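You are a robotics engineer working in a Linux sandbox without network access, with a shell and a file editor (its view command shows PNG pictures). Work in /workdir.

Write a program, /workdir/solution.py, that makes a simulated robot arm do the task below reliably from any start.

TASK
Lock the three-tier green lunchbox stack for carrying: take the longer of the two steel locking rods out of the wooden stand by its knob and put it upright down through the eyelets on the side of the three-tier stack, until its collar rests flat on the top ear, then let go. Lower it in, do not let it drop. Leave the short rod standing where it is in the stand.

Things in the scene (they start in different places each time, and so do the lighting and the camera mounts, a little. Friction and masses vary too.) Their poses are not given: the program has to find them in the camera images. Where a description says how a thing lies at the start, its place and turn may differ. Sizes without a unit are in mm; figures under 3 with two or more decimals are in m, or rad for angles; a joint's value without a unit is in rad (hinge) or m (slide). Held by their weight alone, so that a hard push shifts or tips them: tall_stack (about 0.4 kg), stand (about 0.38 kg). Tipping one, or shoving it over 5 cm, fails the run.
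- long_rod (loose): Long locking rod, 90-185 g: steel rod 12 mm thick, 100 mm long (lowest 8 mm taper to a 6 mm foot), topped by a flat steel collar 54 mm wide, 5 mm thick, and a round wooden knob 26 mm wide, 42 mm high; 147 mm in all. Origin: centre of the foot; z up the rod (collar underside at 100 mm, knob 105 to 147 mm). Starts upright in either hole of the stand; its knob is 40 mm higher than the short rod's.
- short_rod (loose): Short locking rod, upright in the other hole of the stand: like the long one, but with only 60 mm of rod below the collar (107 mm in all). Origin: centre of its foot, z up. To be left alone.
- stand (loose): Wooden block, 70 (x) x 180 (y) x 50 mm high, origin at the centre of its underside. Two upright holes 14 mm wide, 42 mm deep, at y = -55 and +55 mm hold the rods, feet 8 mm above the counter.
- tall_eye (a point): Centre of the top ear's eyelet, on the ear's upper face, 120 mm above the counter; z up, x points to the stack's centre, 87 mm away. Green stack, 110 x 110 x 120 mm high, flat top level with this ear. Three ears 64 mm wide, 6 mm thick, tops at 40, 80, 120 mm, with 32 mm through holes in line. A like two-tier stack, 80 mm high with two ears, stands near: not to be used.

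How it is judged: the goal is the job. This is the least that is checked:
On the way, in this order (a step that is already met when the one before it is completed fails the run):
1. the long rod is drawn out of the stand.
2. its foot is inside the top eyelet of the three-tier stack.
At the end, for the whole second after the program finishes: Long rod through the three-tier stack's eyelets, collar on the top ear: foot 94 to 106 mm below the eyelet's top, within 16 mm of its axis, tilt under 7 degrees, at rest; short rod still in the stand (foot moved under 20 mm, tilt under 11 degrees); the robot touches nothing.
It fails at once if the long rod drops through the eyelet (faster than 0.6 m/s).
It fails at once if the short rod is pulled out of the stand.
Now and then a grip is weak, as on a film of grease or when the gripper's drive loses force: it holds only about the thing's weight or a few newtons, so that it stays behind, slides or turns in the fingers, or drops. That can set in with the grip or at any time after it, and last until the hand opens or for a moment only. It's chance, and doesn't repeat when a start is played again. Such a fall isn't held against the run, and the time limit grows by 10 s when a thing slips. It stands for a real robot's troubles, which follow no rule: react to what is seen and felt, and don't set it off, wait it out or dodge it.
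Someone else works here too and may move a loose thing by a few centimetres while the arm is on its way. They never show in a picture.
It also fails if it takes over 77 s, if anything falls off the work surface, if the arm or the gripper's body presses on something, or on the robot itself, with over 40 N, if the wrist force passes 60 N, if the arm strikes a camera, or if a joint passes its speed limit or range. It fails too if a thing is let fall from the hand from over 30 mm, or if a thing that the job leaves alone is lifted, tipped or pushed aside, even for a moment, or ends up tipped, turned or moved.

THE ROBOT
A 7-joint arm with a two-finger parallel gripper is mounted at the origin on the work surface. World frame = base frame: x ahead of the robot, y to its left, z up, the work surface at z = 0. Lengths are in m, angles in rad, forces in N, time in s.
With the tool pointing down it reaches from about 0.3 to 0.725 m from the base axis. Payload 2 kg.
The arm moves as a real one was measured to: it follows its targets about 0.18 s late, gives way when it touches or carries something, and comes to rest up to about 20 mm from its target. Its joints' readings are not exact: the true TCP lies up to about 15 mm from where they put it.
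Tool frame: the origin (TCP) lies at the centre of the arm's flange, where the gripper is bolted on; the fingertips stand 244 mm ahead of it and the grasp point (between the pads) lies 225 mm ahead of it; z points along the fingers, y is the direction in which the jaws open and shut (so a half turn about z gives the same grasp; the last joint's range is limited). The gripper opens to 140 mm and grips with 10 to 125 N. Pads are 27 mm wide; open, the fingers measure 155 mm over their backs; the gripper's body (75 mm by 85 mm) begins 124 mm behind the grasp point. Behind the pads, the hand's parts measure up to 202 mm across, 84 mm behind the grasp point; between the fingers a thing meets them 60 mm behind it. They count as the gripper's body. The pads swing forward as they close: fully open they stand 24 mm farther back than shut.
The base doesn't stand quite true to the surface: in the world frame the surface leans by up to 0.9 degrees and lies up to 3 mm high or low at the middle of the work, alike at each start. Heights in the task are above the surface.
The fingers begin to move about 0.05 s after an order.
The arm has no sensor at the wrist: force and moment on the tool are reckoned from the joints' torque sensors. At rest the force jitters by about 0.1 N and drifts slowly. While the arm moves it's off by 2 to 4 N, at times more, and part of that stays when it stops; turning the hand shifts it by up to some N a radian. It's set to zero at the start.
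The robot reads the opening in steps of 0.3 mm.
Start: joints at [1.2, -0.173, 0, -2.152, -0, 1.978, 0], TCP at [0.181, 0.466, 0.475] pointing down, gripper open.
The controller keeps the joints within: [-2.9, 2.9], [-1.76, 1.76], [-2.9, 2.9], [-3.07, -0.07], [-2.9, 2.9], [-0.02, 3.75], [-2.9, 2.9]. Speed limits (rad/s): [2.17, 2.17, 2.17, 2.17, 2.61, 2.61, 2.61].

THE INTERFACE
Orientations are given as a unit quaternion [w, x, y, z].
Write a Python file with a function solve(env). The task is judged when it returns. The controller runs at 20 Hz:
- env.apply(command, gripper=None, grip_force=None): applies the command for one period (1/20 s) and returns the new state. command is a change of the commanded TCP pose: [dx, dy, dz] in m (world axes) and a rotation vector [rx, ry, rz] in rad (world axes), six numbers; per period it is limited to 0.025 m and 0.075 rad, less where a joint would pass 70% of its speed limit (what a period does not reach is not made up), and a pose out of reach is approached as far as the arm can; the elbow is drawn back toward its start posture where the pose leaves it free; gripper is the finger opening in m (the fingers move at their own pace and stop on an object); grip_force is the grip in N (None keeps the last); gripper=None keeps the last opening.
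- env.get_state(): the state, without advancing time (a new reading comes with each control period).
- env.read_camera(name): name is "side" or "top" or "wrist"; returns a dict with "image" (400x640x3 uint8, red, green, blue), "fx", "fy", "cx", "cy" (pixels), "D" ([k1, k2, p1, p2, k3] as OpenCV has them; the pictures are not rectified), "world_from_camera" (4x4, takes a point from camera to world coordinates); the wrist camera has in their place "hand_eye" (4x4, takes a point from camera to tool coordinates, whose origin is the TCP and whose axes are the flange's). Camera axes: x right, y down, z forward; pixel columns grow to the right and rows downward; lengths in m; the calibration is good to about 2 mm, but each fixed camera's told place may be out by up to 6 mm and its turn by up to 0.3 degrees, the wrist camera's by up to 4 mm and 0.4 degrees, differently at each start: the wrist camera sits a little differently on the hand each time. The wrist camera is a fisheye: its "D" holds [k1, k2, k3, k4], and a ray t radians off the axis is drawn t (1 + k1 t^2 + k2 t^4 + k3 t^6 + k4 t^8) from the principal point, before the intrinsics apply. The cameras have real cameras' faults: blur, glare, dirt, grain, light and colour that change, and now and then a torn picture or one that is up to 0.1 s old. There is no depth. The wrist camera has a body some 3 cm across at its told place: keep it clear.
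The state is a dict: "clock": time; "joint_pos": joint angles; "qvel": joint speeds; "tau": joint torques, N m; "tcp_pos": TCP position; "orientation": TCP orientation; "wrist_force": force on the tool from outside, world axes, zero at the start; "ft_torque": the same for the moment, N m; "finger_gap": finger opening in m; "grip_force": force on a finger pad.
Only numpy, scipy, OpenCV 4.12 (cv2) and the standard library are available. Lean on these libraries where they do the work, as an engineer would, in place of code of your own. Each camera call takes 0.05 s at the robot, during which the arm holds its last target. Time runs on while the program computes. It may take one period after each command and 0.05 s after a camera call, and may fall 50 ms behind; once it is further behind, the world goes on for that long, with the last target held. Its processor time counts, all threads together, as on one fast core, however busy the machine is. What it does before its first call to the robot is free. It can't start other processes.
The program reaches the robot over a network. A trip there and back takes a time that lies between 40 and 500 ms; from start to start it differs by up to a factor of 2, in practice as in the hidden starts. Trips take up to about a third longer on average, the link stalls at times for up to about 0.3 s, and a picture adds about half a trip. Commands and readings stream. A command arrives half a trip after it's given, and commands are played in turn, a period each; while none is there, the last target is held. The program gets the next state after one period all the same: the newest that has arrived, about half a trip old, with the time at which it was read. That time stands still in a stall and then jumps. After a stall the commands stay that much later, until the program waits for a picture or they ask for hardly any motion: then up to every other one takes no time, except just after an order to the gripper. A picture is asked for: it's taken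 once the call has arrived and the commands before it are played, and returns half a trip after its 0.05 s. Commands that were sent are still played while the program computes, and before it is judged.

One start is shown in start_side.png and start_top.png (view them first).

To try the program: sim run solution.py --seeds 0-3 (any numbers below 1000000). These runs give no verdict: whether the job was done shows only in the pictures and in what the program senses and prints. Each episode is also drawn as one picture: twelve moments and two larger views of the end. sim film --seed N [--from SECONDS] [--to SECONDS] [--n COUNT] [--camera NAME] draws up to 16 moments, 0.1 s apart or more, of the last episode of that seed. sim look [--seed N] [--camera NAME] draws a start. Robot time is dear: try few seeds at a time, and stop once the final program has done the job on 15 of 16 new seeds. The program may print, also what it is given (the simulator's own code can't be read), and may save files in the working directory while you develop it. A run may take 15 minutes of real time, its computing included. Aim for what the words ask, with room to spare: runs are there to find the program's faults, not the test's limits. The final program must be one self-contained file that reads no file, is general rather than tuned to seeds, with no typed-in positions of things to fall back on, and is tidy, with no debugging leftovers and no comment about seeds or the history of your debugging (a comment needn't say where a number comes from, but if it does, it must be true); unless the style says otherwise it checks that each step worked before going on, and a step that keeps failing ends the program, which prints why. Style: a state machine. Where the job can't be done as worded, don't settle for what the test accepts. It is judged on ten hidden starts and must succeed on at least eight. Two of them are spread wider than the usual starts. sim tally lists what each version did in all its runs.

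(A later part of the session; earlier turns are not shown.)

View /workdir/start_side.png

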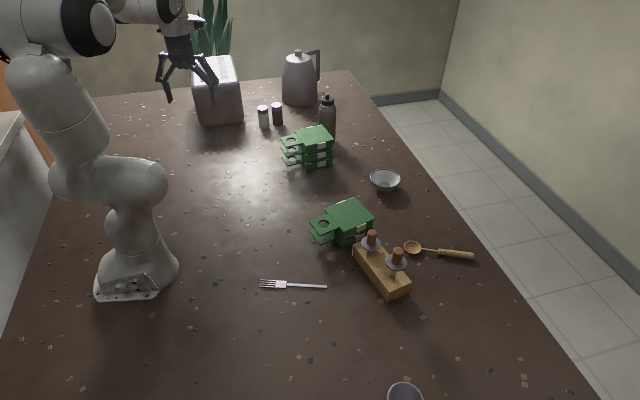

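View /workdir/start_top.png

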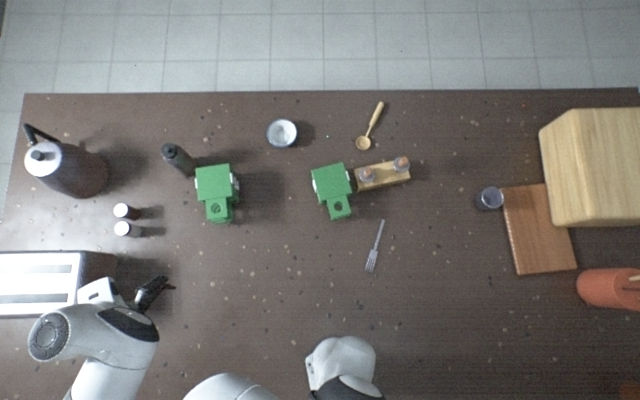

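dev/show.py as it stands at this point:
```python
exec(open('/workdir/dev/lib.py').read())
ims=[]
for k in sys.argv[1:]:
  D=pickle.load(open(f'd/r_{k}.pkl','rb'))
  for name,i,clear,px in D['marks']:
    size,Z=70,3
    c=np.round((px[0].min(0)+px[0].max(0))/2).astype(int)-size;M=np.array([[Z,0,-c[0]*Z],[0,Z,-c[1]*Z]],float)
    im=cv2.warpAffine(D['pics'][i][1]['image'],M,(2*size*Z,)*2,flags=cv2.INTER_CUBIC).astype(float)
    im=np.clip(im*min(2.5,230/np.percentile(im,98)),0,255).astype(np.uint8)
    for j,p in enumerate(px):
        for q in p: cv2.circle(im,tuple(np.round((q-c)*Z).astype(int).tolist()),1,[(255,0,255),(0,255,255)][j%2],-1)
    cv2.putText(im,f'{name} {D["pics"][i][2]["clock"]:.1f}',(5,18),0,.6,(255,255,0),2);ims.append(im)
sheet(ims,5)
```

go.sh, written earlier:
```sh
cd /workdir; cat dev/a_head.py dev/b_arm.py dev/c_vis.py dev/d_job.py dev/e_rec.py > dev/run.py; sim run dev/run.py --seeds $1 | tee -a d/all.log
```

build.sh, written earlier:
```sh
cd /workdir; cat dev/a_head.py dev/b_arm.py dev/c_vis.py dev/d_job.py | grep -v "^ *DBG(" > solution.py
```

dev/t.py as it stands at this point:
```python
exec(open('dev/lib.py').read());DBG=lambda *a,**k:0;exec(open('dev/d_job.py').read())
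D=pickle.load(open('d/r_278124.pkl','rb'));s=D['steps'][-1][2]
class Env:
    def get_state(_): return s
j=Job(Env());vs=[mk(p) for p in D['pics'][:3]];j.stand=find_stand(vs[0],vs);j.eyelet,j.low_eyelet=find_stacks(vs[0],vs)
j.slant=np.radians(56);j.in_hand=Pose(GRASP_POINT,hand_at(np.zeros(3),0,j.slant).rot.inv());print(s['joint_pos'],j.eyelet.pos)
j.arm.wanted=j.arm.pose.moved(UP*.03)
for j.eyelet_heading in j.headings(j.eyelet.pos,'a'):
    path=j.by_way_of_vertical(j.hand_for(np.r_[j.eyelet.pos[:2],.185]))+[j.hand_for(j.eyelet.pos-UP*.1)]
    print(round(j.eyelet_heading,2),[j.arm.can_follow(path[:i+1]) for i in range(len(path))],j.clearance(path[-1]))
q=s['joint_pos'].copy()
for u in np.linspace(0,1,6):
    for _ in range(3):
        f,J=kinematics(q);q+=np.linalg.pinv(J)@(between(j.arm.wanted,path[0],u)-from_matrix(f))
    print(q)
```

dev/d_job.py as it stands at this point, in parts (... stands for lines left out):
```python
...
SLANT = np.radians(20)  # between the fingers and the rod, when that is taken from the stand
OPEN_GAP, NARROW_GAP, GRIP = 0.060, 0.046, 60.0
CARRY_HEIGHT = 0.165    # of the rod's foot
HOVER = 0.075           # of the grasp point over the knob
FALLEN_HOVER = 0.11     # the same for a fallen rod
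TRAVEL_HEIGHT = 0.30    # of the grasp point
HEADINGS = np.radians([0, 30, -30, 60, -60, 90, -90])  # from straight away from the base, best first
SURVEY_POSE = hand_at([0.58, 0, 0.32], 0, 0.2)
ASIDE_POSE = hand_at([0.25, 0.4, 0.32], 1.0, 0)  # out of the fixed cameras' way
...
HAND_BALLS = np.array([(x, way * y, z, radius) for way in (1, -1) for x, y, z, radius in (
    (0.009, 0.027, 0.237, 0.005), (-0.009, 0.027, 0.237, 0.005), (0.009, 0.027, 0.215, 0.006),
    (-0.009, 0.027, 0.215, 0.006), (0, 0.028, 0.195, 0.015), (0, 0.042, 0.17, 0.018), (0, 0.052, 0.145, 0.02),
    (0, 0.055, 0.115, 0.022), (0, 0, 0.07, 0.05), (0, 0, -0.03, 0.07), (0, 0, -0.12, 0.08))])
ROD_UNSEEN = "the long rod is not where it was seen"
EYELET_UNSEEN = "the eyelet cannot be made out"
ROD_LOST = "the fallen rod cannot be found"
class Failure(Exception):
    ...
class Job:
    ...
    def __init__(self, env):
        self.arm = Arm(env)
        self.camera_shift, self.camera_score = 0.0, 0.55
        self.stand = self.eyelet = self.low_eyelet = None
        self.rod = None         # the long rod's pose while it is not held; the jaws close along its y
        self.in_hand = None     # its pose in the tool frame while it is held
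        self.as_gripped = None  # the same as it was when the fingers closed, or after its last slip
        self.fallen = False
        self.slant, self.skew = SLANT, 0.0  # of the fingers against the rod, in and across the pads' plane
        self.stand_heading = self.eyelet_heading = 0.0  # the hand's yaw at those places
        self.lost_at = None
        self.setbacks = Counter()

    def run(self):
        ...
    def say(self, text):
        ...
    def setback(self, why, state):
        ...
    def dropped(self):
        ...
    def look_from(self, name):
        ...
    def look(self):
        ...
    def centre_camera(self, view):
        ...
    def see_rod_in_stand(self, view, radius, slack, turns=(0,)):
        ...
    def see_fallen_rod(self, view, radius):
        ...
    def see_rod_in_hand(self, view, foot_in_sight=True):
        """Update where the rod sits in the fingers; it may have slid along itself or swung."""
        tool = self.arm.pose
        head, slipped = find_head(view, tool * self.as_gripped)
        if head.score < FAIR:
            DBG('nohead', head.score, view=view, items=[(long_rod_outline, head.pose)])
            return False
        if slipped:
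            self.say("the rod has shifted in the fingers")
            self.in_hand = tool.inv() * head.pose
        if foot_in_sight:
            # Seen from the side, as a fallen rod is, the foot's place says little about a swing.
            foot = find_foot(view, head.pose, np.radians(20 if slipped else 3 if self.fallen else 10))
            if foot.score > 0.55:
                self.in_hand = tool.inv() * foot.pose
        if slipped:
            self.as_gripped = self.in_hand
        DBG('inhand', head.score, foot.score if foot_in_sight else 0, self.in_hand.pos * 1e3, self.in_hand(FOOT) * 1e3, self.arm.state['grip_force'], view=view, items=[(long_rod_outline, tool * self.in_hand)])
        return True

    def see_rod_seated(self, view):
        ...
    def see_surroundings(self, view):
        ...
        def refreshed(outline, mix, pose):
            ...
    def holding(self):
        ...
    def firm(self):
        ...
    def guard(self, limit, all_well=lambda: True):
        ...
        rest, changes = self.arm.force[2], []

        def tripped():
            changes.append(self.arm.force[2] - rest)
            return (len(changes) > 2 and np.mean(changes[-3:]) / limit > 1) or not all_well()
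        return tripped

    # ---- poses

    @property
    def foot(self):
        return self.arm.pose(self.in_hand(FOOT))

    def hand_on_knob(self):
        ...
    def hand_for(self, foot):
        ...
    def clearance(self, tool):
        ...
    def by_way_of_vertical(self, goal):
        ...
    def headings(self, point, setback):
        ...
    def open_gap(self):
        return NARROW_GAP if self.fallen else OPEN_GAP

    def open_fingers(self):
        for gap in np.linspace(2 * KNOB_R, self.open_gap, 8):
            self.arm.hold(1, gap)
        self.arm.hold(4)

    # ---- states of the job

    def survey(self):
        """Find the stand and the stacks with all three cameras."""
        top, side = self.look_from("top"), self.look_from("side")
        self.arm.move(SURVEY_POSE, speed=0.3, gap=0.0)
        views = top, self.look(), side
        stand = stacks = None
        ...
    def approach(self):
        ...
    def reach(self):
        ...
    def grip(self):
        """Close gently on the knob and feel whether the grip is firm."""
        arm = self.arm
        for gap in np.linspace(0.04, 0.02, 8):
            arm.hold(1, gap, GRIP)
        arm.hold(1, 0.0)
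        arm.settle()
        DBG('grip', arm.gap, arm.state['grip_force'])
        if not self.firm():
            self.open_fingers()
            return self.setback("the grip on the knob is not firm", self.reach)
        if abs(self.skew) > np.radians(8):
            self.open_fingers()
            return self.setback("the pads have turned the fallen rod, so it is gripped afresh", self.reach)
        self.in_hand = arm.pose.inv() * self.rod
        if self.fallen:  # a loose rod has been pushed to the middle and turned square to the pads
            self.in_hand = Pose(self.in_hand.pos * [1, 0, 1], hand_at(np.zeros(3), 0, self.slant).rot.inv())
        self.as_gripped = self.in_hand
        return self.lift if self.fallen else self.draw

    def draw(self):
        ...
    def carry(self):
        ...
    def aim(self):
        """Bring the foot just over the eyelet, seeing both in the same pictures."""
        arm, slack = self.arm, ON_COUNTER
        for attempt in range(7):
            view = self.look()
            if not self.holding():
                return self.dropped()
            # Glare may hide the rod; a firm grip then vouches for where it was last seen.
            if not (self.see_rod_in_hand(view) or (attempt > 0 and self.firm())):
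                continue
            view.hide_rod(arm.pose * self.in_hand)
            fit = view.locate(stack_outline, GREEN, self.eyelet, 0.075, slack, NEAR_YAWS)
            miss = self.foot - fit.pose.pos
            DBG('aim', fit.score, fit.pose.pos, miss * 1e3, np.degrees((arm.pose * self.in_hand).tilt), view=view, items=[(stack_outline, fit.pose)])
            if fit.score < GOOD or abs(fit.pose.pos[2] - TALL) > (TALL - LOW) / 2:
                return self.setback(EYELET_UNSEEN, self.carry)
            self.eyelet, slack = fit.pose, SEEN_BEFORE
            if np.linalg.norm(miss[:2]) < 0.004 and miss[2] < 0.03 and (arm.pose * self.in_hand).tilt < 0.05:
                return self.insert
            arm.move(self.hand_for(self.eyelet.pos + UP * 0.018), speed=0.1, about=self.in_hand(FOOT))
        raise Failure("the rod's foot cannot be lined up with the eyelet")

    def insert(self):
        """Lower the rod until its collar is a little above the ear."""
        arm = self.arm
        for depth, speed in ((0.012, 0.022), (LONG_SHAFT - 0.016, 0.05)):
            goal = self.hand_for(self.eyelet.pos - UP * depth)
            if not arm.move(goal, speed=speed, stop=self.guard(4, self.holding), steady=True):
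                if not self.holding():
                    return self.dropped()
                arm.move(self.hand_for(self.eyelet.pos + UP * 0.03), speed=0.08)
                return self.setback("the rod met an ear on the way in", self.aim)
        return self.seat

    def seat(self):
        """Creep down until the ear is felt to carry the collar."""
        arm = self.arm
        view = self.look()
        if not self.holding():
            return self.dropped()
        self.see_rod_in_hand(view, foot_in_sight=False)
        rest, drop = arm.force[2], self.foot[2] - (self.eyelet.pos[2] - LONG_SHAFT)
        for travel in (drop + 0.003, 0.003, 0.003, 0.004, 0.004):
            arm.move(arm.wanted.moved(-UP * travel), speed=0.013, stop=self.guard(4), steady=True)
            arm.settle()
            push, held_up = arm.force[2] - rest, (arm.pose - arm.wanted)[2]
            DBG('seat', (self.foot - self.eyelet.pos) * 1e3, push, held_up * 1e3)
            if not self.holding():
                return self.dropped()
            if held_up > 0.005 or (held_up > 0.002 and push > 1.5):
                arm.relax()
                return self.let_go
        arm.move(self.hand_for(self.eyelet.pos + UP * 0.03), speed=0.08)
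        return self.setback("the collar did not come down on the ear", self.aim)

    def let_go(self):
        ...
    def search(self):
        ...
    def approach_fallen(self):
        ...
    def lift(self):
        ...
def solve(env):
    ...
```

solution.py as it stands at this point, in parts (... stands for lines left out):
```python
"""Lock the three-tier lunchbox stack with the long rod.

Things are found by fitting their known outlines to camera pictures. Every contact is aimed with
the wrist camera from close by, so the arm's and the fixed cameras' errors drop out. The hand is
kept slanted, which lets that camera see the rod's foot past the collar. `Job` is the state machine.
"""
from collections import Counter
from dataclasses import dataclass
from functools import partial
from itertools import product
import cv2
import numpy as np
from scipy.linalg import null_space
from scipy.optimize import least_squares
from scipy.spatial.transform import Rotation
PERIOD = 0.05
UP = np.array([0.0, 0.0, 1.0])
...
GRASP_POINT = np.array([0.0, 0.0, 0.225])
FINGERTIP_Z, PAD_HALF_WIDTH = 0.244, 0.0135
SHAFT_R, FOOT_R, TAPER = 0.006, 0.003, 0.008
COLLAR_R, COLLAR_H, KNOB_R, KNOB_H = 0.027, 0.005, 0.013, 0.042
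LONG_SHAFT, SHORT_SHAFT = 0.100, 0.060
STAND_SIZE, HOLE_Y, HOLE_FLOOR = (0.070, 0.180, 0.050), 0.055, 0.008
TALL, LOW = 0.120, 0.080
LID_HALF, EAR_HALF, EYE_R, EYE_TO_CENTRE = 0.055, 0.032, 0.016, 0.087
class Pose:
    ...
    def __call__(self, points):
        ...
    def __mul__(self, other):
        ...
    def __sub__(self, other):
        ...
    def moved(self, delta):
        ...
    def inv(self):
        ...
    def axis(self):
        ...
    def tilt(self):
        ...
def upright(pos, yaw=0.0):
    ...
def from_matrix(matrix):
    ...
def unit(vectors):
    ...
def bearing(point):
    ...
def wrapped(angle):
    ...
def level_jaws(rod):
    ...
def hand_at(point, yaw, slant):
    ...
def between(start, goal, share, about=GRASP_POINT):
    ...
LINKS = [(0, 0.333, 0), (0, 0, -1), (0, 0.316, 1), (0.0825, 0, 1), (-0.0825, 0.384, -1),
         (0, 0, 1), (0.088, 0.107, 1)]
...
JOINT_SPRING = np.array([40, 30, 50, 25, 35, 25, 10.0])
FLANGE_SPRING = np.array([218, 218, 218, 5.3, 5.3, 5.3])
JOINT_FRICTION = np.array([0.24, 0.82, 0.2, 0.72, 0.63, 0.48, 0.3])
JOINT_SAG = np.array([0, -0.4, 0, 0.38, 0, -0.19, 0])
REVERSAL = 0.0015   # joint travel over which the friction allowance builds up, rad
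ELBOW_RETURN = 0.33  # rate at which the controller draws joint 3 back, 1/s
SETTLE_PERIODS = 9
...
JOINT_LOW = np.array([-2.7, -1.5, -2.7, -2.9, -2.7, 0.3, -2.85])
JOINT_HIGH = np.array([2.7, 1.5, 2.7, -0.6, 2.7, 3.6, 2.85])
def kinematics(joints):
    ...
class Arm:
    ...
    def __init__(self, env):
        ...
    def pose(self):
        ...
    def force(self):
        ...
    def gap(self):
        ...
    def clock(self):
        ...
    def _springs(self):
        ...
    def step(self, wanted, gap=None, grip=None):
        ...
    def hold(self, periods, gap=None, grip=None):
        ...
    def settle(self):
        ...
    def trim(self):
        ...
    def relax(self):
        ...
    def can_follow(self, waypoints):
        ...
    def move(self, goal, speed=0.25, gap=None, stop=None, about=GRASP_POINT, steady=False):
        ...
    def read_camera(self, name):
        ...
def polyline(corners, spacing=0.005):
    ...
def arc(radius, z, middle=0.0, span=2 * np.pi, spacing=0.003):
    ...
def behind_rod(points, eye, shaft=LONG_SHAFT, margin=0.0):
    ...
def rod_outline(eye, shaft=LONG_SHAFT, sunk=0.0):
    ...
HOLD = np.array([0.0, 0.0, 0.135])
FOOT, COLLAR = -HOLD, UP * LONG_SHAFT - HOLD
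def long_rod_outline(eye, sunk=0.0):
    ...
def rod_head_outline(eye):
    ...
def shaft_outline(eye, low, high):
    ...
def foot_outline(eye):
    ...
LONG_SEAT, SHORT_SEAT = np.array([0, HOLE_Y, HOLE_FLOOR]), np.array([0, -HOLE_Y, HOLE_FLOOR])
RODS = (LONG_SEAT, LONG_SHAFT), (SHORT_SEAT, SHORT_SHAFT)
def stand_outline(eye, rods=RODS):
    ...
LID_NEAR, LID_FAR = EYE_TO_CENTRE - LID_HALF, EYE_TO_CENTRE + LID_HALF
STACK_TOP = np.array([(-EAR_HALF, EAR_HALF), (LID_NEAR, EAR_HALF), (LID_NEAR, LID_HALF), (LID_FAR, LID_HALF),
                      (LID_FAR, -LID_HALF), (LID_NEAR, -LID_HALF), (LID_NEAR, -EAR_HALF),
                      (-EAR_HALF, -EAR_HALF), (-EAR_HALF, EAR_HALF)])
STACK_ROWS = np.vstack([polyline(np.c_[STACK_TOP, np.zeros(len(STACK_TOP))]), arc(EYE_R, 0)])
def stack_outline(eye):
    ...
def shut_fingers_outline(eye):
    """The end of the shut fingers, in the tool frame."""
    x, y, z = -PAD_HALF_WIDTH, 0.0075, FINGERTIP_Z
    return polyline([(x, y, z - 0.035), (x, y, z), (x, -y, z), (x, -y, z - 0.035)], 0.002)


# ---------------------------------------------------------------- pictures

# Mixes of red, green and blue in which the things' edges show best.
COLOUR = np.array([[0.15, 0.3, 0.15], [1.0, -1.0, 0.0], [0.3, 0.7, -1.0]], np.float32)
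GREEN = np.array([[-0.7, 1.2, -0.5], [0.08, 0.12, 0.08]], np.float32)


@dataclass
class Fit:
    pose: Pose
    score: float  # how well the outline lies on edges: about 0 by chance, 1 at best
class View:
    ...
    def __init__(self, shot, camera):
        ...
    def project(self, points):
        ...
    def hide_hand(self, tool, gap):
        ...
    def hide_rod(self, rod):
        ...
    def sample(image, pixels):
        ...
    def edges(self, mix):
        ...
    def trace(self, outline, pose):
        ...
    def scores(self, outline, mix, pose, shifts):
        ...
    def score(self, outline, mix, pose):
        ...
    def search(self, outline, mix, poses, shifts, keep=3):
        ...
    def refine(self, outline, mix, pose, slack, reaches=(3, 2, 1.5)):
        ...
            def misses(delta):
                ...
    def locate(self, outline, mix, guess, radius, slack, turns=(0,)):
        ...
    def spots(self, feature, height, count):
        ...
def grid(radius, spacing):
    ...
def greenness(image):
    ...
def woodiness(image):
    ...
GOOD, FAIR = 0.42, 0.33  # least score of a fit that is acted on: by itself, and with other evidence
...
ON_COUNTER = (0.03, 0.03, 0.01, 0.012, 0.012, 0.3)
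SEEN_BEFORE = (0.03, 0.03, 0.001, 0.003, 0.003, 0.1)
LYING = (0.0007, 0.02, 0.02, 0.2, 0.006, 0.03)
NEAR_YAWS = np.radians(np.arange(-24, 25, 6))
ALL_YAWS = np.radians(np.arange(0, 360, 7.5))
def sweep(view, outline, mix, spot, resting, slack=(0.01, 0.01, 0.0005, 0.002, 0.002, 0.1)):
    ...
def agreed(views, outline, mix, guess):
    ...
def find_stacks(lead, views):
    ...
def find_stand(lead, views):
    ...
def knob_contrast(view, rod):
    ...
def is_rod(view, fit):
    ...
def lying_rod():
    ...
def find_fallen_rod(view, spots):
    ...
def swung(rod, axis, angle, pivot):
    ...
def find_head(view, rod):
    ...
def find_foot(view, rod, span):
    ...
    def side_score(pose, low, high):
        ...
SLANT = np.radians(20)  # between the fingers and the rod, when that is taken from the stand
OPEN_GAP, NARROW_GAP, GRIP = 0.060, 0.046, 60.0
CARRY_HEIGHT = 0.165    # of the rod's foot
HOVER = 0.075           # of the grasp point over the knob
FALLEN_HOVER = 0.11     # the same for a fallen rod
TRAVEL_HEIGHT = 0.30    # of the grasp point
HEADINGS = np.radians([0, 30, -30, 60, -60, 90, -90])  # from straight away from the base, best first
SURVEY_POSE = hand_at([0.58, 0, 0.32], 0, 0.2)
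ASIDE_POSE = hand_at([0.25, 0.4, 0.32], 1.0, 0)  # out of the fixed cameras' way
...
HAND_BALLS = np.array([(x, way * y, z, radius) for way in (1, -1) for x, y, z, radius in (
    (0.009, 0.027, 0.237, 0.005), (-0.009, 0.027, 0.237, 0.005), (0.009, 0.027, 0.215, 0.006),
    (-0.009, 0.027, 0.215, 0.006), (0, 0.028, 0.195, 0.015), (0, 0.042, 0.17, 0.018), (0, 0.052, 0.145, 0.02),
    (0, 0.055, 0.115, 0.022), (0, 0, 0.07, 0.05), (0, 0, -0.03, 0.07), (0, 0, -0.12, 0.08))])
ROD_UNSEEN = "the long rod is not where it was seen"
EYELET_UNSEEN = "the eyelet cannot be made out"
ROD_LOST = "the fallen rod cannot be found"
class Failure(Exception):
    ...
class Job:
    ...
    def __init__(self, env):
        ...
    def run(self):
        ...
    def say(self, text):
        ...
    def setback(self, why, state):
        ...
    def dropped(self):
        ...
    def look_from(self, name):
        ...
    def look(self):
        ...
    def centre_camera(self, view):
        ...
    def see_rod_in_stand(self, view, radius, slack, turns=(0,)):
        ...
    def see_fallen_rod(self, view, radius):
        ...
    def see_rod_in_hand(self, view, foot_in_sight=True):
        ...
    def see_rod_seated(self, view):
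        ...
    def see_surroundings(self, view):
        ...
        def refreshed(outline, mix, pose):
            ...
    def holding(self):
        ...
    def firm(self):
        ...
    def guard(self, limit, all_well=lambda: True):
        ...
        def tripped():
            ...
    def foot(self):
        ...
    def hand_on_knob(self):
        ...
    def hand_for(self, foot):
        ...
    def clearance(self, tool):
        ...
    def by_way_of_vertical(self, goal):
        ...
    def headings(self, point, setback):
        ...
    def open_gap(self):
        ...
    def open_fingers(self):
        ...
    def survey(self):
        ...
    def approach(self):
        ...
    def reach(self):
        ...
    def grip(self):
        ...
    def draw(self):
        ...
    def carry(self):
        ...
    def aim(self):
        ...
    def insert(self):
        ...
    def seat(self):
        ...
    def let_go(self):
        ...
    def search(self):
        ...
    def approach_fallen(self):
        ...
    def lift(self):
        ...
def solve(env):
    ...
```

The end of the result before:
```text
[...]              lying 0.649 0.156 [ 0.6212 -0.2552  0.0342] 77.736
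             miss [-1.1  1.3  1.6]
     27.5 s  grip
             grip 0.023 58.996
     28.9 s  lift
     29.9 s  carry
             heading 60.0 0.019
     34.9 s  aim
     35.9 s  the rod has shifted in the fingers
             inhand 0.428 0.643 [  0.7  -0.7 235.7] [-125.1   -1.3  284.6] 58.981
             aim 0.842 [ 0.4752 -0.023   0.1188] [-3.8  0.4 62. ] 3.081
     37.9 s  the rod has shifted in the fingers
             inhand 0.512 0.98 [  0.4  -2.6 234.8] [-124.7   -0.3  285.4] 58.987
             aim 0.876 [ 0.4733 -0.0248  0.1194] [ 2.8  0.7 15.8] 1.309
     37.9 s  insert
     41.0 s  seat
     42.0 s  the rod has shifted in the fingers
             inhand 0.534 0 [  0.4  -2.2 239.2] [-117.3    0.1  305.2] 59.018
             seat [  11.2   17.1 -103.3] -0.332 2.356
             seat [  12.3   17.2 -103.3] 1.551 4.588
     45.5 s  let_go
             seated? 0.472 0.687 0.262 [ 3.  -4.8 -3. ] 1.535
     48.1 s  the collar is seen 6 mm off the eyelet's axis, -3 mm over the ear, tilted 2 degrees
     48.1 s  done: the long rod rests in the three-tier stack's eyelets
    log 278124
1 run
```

```bash
cd /workdir; sed -i 's/how well the outline lies on edges: about 0 by chance, 1 at best/how well the outline lies on edges: 0 on a plain background, 1 at best/' dev/c_vis.py; sed -i "s/errors drop out. The hand is/errors matter little. The hand is/" dev/a_head.py; bash dev/build.sh; sim run solution.py --seeds 100-107 | tee d/final1.log | grep -v "s  \(survey\|approach\|reach\|grip\|draw\|carry\|aim\|insert\|seat\|let_go\)$\|printed"
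```

```text
seed 100: ran (32.7 s, 2.36 s of it while the program computed)
  peaks (forces smoothed over 0.04 s; joint_speed as a share of its limit): {'wrist_N': 2.57, 'joint_speed': 0.38}
     31.0 s  the collar is seen 6 mm off the eyelet's axis, -2 mm over the ear, tilted 2 degrees
     31.0 s  done: the long rod rests in the three-tier stack's eyelets
seed 101: ran (32.1 s, 2.03 s of it while the program computed)
  peaks (forces smoothed over 0.04 s; joint_speed as a share of its limit): {'wrist_N': 2.08, 'joint_speed': 0.39}
     30.4 s  the collar is seen 8 mm off the eyelet's axis, -2 mm over the ear, tilted 2 degrees
     30.4 s  done: the long rod rests in the three-tier stack's eyelets
seed 102: ran (33.37 s, 2.12 s of it while the program computed)
  peaks (forces smoothed over 0.04 s; joint_speed as a share of its limit): {'wrist_N': 2.46, 'joint_speed': 0.24}
     31.7 s  the collar is seen 5 mm off the eyelet's axis, -2 mm over the ear, tilted 1 degrees
     31.7 s  done: the long rod rests in the three-tier stack's eyelets
seed 103: ran (34.71 s, 2.74 s of it while the program computed)
  peaks (forces smoothed over 0.04 s; joint_speed as a share of its limit): {'wrist_N': 6.89, 'joint_speed': 0.35}; upsets: ['tall_stack was moved 18 mm at 20.5 s']
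     21.9 s  the rod met an ear on the way in
     33.1 s  the collar is seen 7 mm off the eyelet's axis, -3 mm over the ear, tilted 2 degrees
     33.1 s  done: the long rod rests in the three-tier stack's eyelets
seed 104: ran (31.98 s, 2.84 s of it while the program computed)
  peaks (forces smoothed over 0.04 s; joint_speed as a share of its limit): {'wrist_N': 2.25, 'joint_speed': 0.44}
     30.4 s  the collar is seen 4 mm off the eyelet's axis, -3 mm over the ear, tilted 1 degrees
     30.4 s  done: the long rod rests in the three-tier stack's eyelets
seed 105: ran (31.02 s, 2.03 s of it while the program computed)
  peaks (forces smoothed over 0.04 s; joint_speed as a share of its limit): {'wrist_N': 2.32, 'joint_speed': 0.24}
     29.4 s  the collar is seen 4 mm off the eyelet's axis, -1 mm over the ear, tilted 2 degrees
     29.4 s  done: the long rod rests in the three-tier stack's eyelets
seed 106: ran (38.53 s, 3.58 s of it while the program computed)
  peaks (forces smoothed over 0.04 s; joint_speed as a share of its limit): {'wrist_N': 2.17, 'joint_speed': 0.29}
     14.7 s  the grip on the knob is not firm
    Giving up: the rod's foot cannot be lined up with the eyelet.
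seed 107: ran (33.52 s, 2.58 s of it while the program computed)
  peaks (forces smoothed over 0.04 s; joint_speed as a share of its limit): {'wrist_N': 2.34, 'joint_speed': 0.26}
     31.9 s  the collar is seen 7 mm off the eyelet's axis, -3 mm over the ear, tilted 2 degrees
     31.9 s  done: the long rod rests in the three-tier stack's eyelets
seed 100 drawn, picture: /workdir/pics/film_53_100.png
seed 101 drawn, picture: /workdir/pics/film_53_101.png
seed 102 drawn, picture: /workdir/pics/film_53_102.png
seed 103 drawn, picture: /workdir/pics/film_53_103.png
seed 104 drawn, picture: /workdir/pics/film_53_104.png
seed 105 drawn, picture: /workdir/pics/film_53_105.png
seed 106 drawn, picture: /workdir/pics/film_53_106.png
seed 107 drawn, picture: /workdir/pics/film_53_107.png
8 run
```

```bash
cd /workdir; grep -A16 "seed 106: ran" d/final1.log; bash dev/go.sh 106 > d/o.txt; cat d/o.txt; python3 dev/show.py $(grep -o "log [0-9]*" d/o.txt | cut -c5-)
```

View /workdir/pics/film_53_106.png

View /workdir/d/m.png

```text
seed 106: ran (38.53 s, 3.58 s of it while the program computed)
  peaks (forces smoothed over 0.04 s; joint_speed as a share of its limit): {'wrist_N': 2.17, 'joint_speed': 0.29}
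  printed:
      0.0 s  survey
      4.7 s  approach
      7.7 s  reach
     12.7 s  grip
     14.7 s  the grip on the knob is not firm
     14.7 s  reach
     18.1 s  grip
     19.6 s  draw
     21.7 s  carry
     23.7 s  aim
    Giving up: the rod's foot cannot be lined up with the eyelet.
seed 107: ran (33.52 s, 2.58 s of it while the program computed)
  peaks (forces smoothed over 0.04 s; joint_speed as a share of its limit): {'wrist_N': 2.34, 'joint_speed': 0.26}
  printed:
seed 106: ran (36.66 s, 2.81 s of it while the program computed)
  peaks (forces smoothed over 0.04 s; joint_speed as a share of its limit): {'wrist_N': 2.16, 'joint_speed': 0.29}
  printed:
      0.0 s  survey
             stand [0.6468 0.0524 0.    ] 0.69 0.286
             stacks [ 0.4428 -0.279   0.12  ] 0.782 0.386 0.77 0.373
      4.7 s  approach
             in_stand 0.814 0.787 0.203 [0.6813 0.097  0.1452]
      7.8 s  reach
             in_stand 0.809 0.721 0.334 [0.6801 0.0981 0.1429]
             miss [-6.  -2.4  5. ]
             in_stand 0.806 0.749 0.334 [0.6809 0.0984 0.1428]
             miss [-1.6 -0.   1.6]
     12.7 s  grip
             grip 0.023 58.717
     14.2 s  draw
     16.3 s  carry
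             heading 0.0 0.018
     18.4 s  aim
             inhand 0.705 0.723 [ -1.4  -1.7 226.9] [-48.    3.9 353.5] 58.625
             aim 0.854 [ 0.4373 -0.2835  0.1226] [ 1.9  5.2 38.2] 1.865
             inhand 0.72 0.685 [ -0.1  -1.6 227.4] [-52.1   5.1 351.8] 58.606
             aim 0.853 [ 0.439  -0.2833  0.1228] [-7.4  2.9 16.6] 2.872
             inhand 0.707 0.787 [ -1.2  -1.8 227. ] [-48.9   4.4 353.1] 58.54
             aim 0.866 [ 0.438  -0.2824  0.1226] [ 5.4 -2.1 18.7] 1.944
             inhand 0.717 0.685 [ -0.2  -1.5 227.4] [-51.2   4.1 352.2] 58.622
             aim 0.847 [ 0.4383 -0.283   0.1226] [-3.   1.6 19. ] 1.173
     25.2 s  insert
     28.5 s  seat
             inhand 0.805 0 [ -0.2  -1.5 227.4] [-51.2   4.1 352.2] 58.575
             seat [  2.5   0.3 -96.6] 2.464 5.564
     32.1 s  let_go
             seated? 0.623 0.878 0.214 [ 0.8 -5.9 -0.7] 2.287
     35.0 s  the collar is seen 6 mm off the eyelet's axis, -1 mm over the ear, tilted 2 degrees
     35.0 s  done: the long rod rests in the three-tier stack's eyelets
    log 251567
seed 106 drawn, picture: /workdir/pics/film_54_106.png
1 run
```

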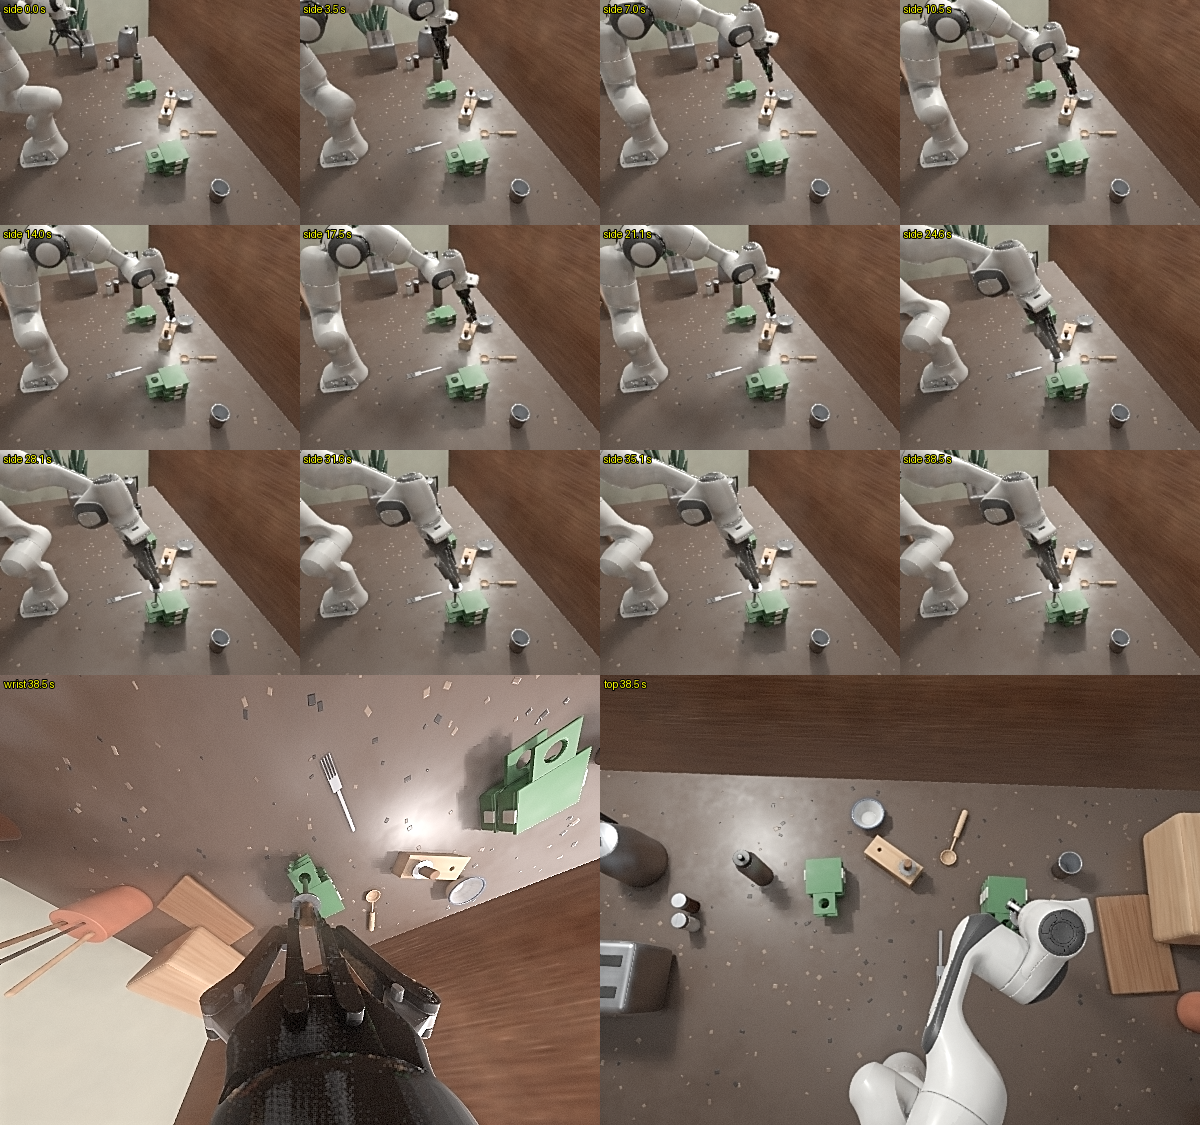

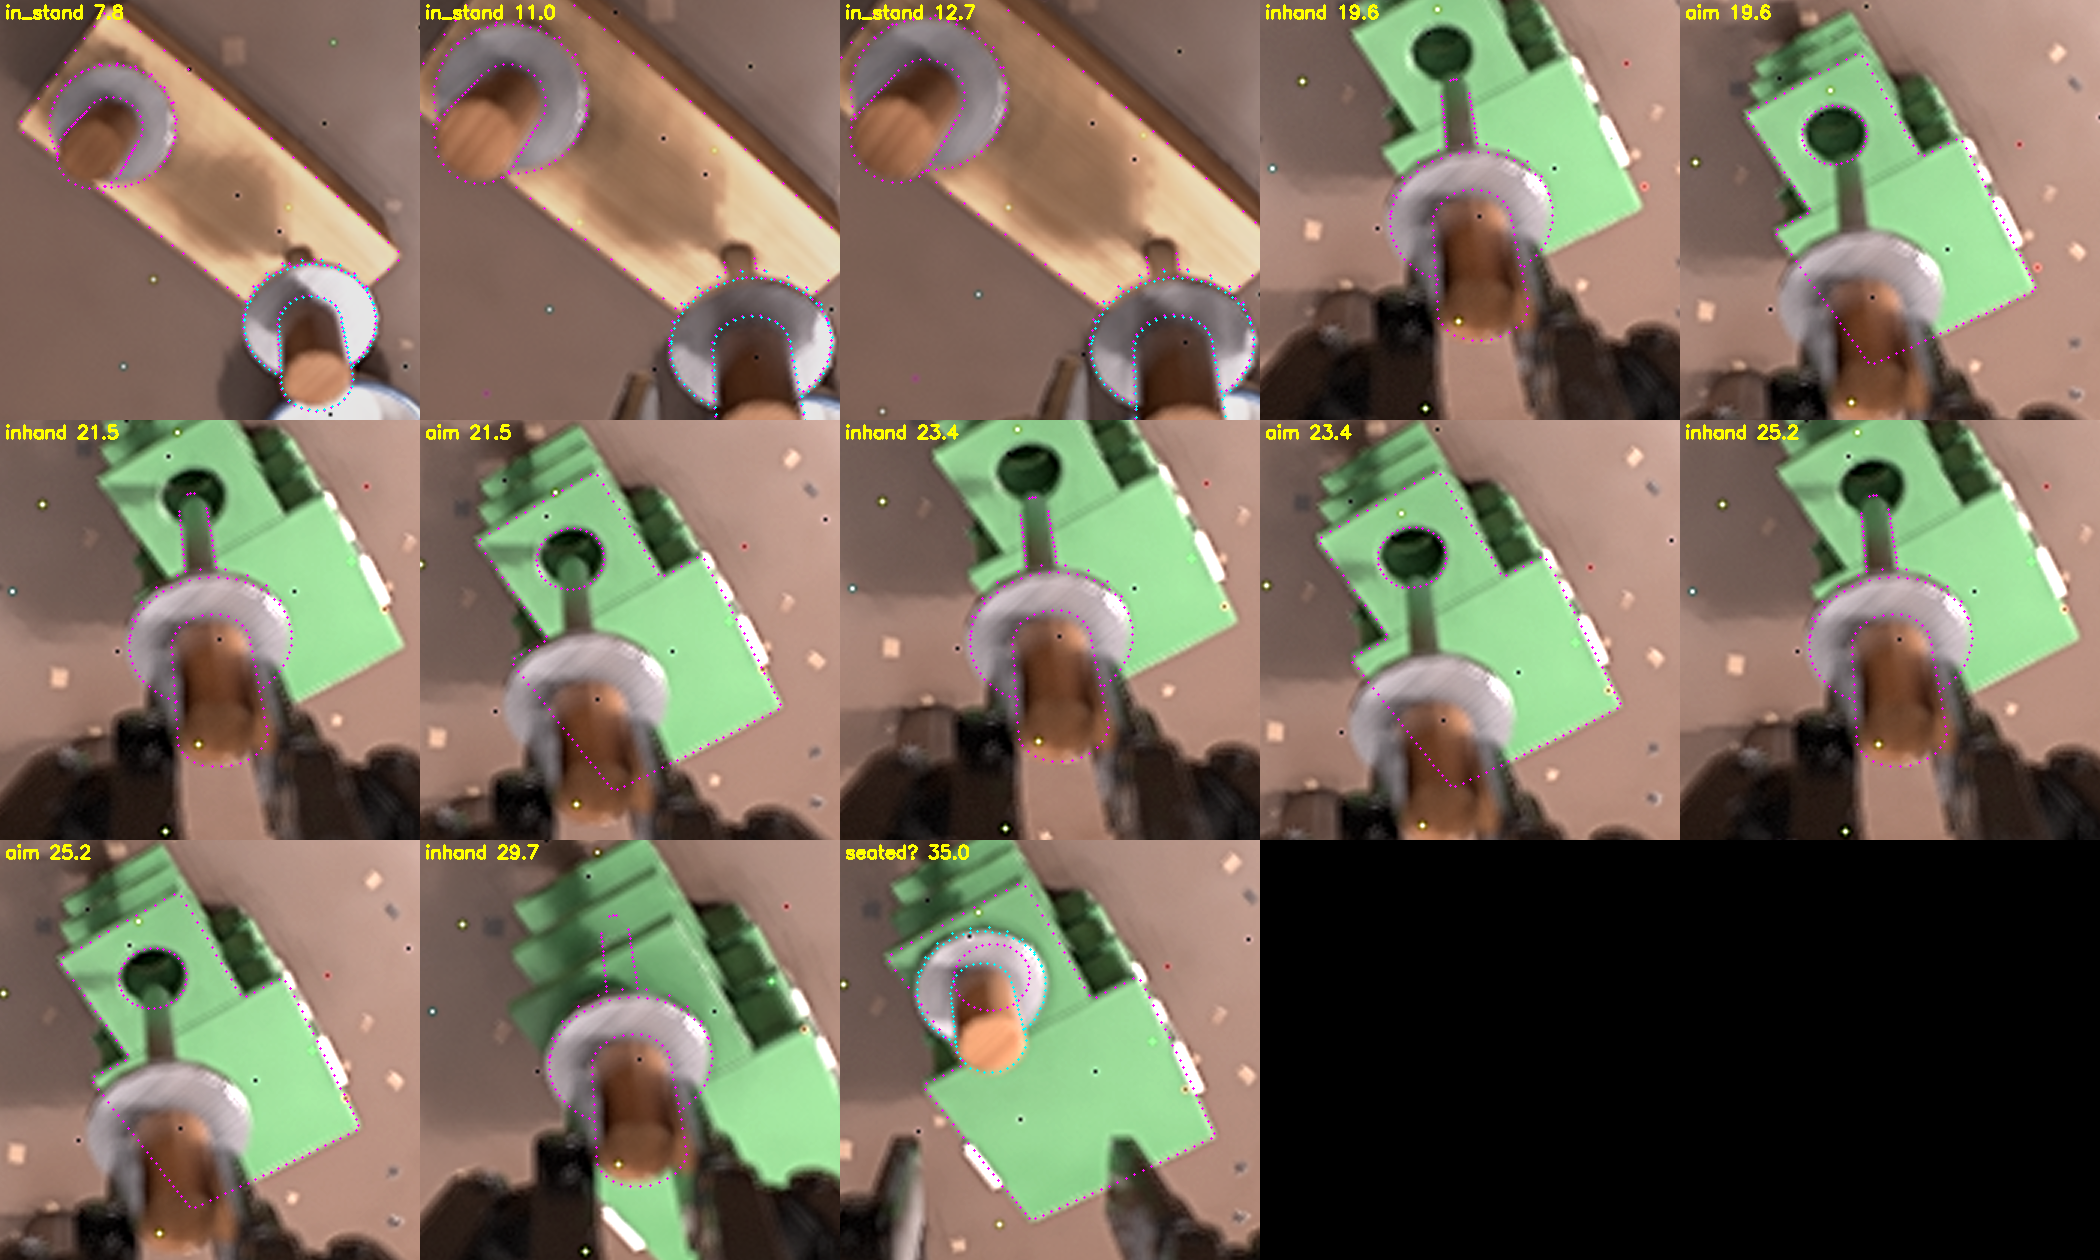

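```bash
cd /workdir; python3 - <<'E'
def sub(s,a,b):
    assert a in s,a
    return s.replace(a,b)
s=open('dev/d_job.py').read()
s=sub(s,"            self.in_hand = tool.inv() * head.pose\n","            self.in_hand, self.sightings = tool.inv() * head.pose, 0\n")
s=sub(s,"                self.in_hand = tool.inv() * foot.pose\n","""                self.sightings += 1
                self.in_hand = self.in_hand.moved((tool.inv() * foot.pose - self.in_hand) / self.sightings)
""")
s=sub(s,"        self.as_gripped = self.in_hand\n        return self.lift","        self.as_gripped, self.sightings = self.in_hand, 0\n        return self.lift")
s=sub(s,"        self.fallen = False\n","        self.sightings = 0      # of its foot since then; `in_hand` is their mean\n        self.fallen = False\n")
s=sub(s,"""            if np.linalg.norm(miss[:2]) < 0.004 and miss[2] < 0.03 and (arm.pose * self.in_hand).tilt < 0.05:
                return self.insert
            arm.move(self.hand_for(self.eyelet.pos + UP * 0.018), speed=0.1, about=self.in_hand(FOOT))
""","""            off = np.linalg.norm(miss[:2])
            if off < (0.004 if attempt < 3 else 0.006) and miss[2] < 0.03 and (arm.pose * self.in_hand).tilt < 0.06:
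                return self.enter
            # Small corrections tend to overshoot, so they are made in part.
            share = 0.6 if off < 0.01 and miss[2] < 0.03 else 1.0
            goal = between(arm.wanted, self.hand_for(self.eyelet.pos + UP * 0.018), share)
            arm.move(goal, speed=0.1, about=self.in_hand(FOOT))
""")
a=s.index("    def insert(self):");b=s.index("    def seat(self):")
s=s[:a]+'''    def back_out(self, why):
        if not self.holding():
            return self.dropped()
        self.arm.move(self.arm.wanted.moved(UP * (self.eyelet.pos[2] + 0.03 - self.arm.wanted(self.in_hand(FOOT))[2])),
                      speed=0.08)
        return self.setback(why, self.aim)

    def lower(self, depth, speed):
        """Take the foot to `depth` under the eyelet's top. False if it meets something or the rod is lost."""
        goal = self.hand_for(self.eyelet.pos - UP * depth)
        return self.arm.move(goal, speed=speed, stop=self.guard(4, self.holding), steady=True)

    def enter(self):
        """Put the foot through the top ear and see that it is in the eyelet: the stack may have been moved."""
        if not self.lower(0.012, speed=0.022):
            return self.back_out("the rod's foot met the top of the stack")
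        for _ in range(2):
            view = self.look()
            view.hide_rod(self.arm.pose * self.in_hand)
            fit = view.locate(stack_outline, GREEN, self.eyelet, 0.06, SEEN_BEFORE, NEAR_YAWS)
            DBG('enter', fit.score, fit.pose.pos, (self.foot - fit.pose.pos) * 1e3, view=view, items=[(stack_outline, fit.pose)])
            if self.holding() and fit.score > FAIR and np.linalg.norm((self.foot - fit.pose.pos)[:2]) < 0.012:
                self.eyelet = fit.pose
                return self.insert
        return self.back_out("the rod's foot is not in the eyelet")

    def insert(self):
        """Lower the rod until its collar is a little above the ear."""
        if not self.lower(LONG_SHAFT - 0.016, speed=0.045):
            return self.back_out("the rod met a lower ear")
        return self.seat

'''+s[b:]
s=sub(s,'''        arm.move(self.hand_for(self.eyelet.pos + UP * 0.03), speed=0.08)
        return self.setback("the collar did not come down on the ear", self.aim)''','''        return self.back_out("the collar did not come down on the ear")''')
# helpers belong with the other helpers, not among the states
a=s.index("    def back_out(");b=s.index("    def enter(")
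h=s[a:b];s=s[:a]+s[b:]
h=sub(h,'''    def back_out(self, why):
''','''    def back_out(self, why):
        """Lift the rod straight out of the eyelets, to aim afresh."""
''')
h=sub(h,'''        self.arm.move(self.arm.wanted.moved(UP * (self.eyelet.pos[2] + 0.03 - self.arm.wanted(self.in_hand(FOOT))[2])),
                      speed=0.08)
''','''        rise = self.eyelet.pos[2] + 0.03 - self.arm.wanted(self.in_hand(FOOT))[2]
        self.arm.move(self.arm.wanted.moved(UP * rise), speed=0.08)
''')
s=sub(s,"    # ---- states of the job\n",h+"    # ---- states of the job\n")
s=sub(s,"# ---- poses","# ---- poses and small moves")
open('dev/d_job.py','w').write(s)
E
bash dev/go.sh 106 | grep -v drawn;  bash dev/go.sh 103 | grep -v drawn; bash dev/go.sh 6 | grep -v drawn
```

```text
seed 106: ran (36.22 s, 2.48 s of it while the program computed)
  peaks (forces smoothed over 0.04 s; joint_speed as a share of its limit): {'wrist_N': 2.19, 'joint_speed': 0.29}
  printed:
      0.0 s  survey
             stand [0.6468 0.0524 0.    ] 0.69 0.286
             stacks [ 0.4428 -0.279   0.12  ] 0.782 0.386 0.77 0.373
      4.7 s  approach
             in_stand 0.812 0.79 0.208 [0.6811 0.0969 0.1449]
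      7.7 s  reach
             in_stand 0.809 0.719 0.343 [0.6799 0.0979 0.1429]
             miss [-5.9 -2.4  4.8]
             in_stand 0.813 0.743 0.345 [0.6805 0.0984 0.1431]
             miss [-1.6 -0.2  1.2]
     12.6 s  grip
             grip 0.023 58.716
     14.1 s  draw
     16.2 s  carry
             heading 0.0 0.018
     18.3 s  aim
             inhand 0.688 0.681 [ -1.2  -1.2 226.5] [-48.9   3.8 352.7] 58.63
             aim 0.856 [ 0.4374 -0.2837  0.1222] [ 0.9  5.8 38.7] 1.805
             inhand 0.705 0.66 [ -0.7  -1.4 226.7] [-50.1   4.7 352.2] 58.558
             aim 0.853 [ 0.4393 -0.2831  0.1226] [-4.6  1.1 16.1] 1.128
             inhand 0.697 0.663 [ -0.4  -1.4 226.8] [-50.7   4.4 352. ] 58.562
             aim 0.845 [ 0.4379 -0.2827  0.122 ] [-0.3  0.6 18.9] 0.859
     23.2 s  enter
             enter 0.834 [ 0.4391 -0.2819  0.1227] [ -1.8   0.3 -12.6]
     26.3 s  insert
     28.0 s  seat
             inhand 0.784 0 [ -0.4  -1.4 226.8] [-50.7   4.4 352. ] 58.602
             seat [  3.1  -1.1 -96.4] 1.553 5.744
     31.7 s  let_go
             seated? 0.625 0.881 0.213 [ 2.5 -5.4 -0.6] 1.975
     34.5 s  the collar is seen 6 mm off the eyelet's axis, -1 mm over the ear, tilted 2 degrees
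     34.5 s  done: the long rod rests in the three-tier stack's eyelets
    log 251567
1 run
seed 103: ran (38.2 s, 3.13 s of it while the program computed)
  peaks (forces smoothed over 0.04 s; joint_speed as a share of its limit): {'wrist_N': 2.46, 'joint_speed': 0.35}; upsets: ['tall_stack was moved 18 mm at 20.4 s']
  printed:
      0.0 s  survey
             stand [0.6351 0.0157 0.0001] 0.628 0.212
             stacks [ 0.4173 -0.3809  0.12  ] 0.627 0.404 0.735 0.344
      3.9 s  approach
             in_stand 0.809 0.803 0.179 [0.6331 0.0561 0.1426]
      6.9 s  reach
             in_stand 0.754 0.731 0.193 [0.6315 0.0577 0.1432]
             miss [-2.2 -1.1  4.3]
             in_stand 0.75 0.702 0.203 [0.6312 0.0579 0.1437]
             miss [-0.2909 -0.0233  0.1617]
     10.7 s  grip
             grip 0.023 58.847
     12.0 s  draw
     14.1 s  carry
             heading 0.0 0.016
     16.4 s  aim
             inhand 0.711 0.515 [ -1.   -1.8 225.3] [-47.5  -1.8 352.1] 58.641
             aim 0.746 [ 0.4132 -0.4016  0.1214] [ 2.2 22.5 40.7] 0.371
             inhand 0.731 0.332 [ -1.   -1.8 225.3] [-47.5  -1.8 352.1] 58.635
             aim 0.788 [ 0.4148 -0.4008  0.122 ] [-1.3 -0.2 14.6] 0.117
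     19.0 s  enter
             enter 0.742 [ 0.4136 -0.4158  0.1222] [ 1.1 14.1 -9.4]
             enter 0.748 [ 0.4138 -0.4155  0.1223] [ 1.  13.8 -9.3]
     23.1 s  the rod's foot is not in the eyelet
     23.1 s  aim
             inhand 0.717 0.451 [ -1.   -1.8 225.3] [-47.5  -1.8 352.1] 58.602
             aim 0.725 [ 0.4127 -0.4182  0.125 ] [ 3.5 15.5 31.8] 0.477
             inhand 0.695 0.317 [ -1.   -1.8 225.3] [-47.5  -1.8 352.1] 58.661
             aim 0.789 [ 0.4136 -0.4184  0.1258] [-0.6 -0.7 12.7] 0.135
     25.6 s  enter
             enter 0.737 [ 0.4123 -0.4171  0.1261] [ -0.6   1.4 -13.1]
     28.0 s  insert
     29.7 s  seat
             inhand 0.734 0 [ -1.   -1.8 225.3] [-47.5  -1.8 352.1] 58.594
             seat [  1.   -1.2 -98.9] 0.932 3.772
             seat [  1.9  -2.  -99. ] 3.897 6.357
     34.1 s  let_go
             seated? 0.523 0.878 0.188 [  1.9 -10.1  -3.5] 1.868
     36.6 s  the collar is seen 10 mm off the eyelet's axis, -4 mm over the ear, tilted 2 degrees
     36.6 s  done: the long rod rests in the three-tier stack's eyelets
    log 264615
1 run
seed 6: ran (29.75 s, 2.3 s of it while the program computed)
  peaks (forces smoothed over 0.04 s; joint_speed as a share of its limit): {'wrist_N': 1.92, 'joint_speed': 0.4}
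  printed:
      0.0 s  survey
             stand [0.5364 0.0706 0.0001] 0.681 0.297
             stacks [ 0.3769 -0.2159  0.12  ] 0.701 0.381 0.751 0.353
      3.9 s  approach
             in_stand 0.682 0.606 0.095 [0.5566 0.0132 0.1485]
      6.4 s  reach
             in_stand 0.612 0.53 0.203 [0.5566 0.0155 0.1467]
             miss [-0.3 -2.1  5. ]
             in_stand 0.628 0.527 0.204 [0.5569 0.0165 0.147 ]
             miss [ 0.1 -1.   0.6]
     10.7 s  grip
             grip 0.023 58.601
     12.0 s  draw
     14.1 s  carry
             heading 0.0 0.017
     15.5 s  aim
             inhand 0.492 0.309 [ -0.5  -1.  225.8] [-47.2  -1.  352.5] 58.558
             aim 0.557 [ 0.373  -0.2191  0.1254] [-0.6  5.8 36.7] 0.738
             inhand 0.509 0.242 [ -0.5  -1.  225.8] [-47.2  -1.  352.5] 58.553
             aim 0.552 [ 0.3739 -0.2178  0.1253] [ 2.6  0.3 17.2] 0.357
     18.1 s  enter
             enter 0.464 [ 0.3732 -0.2186  0.1257] [  0.5   1.5 -11.4]
     20.6 s  insert
     22.4 s  seat
             inhand 0.539 0 [ -0.5  -1.  225.8] [-47.2  -1.  352.5] 58.575
             seat [  3.3  -0.2 -97.6] 2.446 4.694
     25.7 s  let_go
             seated? 0.461 0.66 0.096 [ 3.6 -4.  -1. ] 2.413
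     28.2 s  the collar is seen 5 mm off the eyelet's axis, -1 mm over the ear, tilted 2 degrees
     28.2 s  done: the long rod rests in the three-tier stack's eyelets
    log 281195
1 run
```

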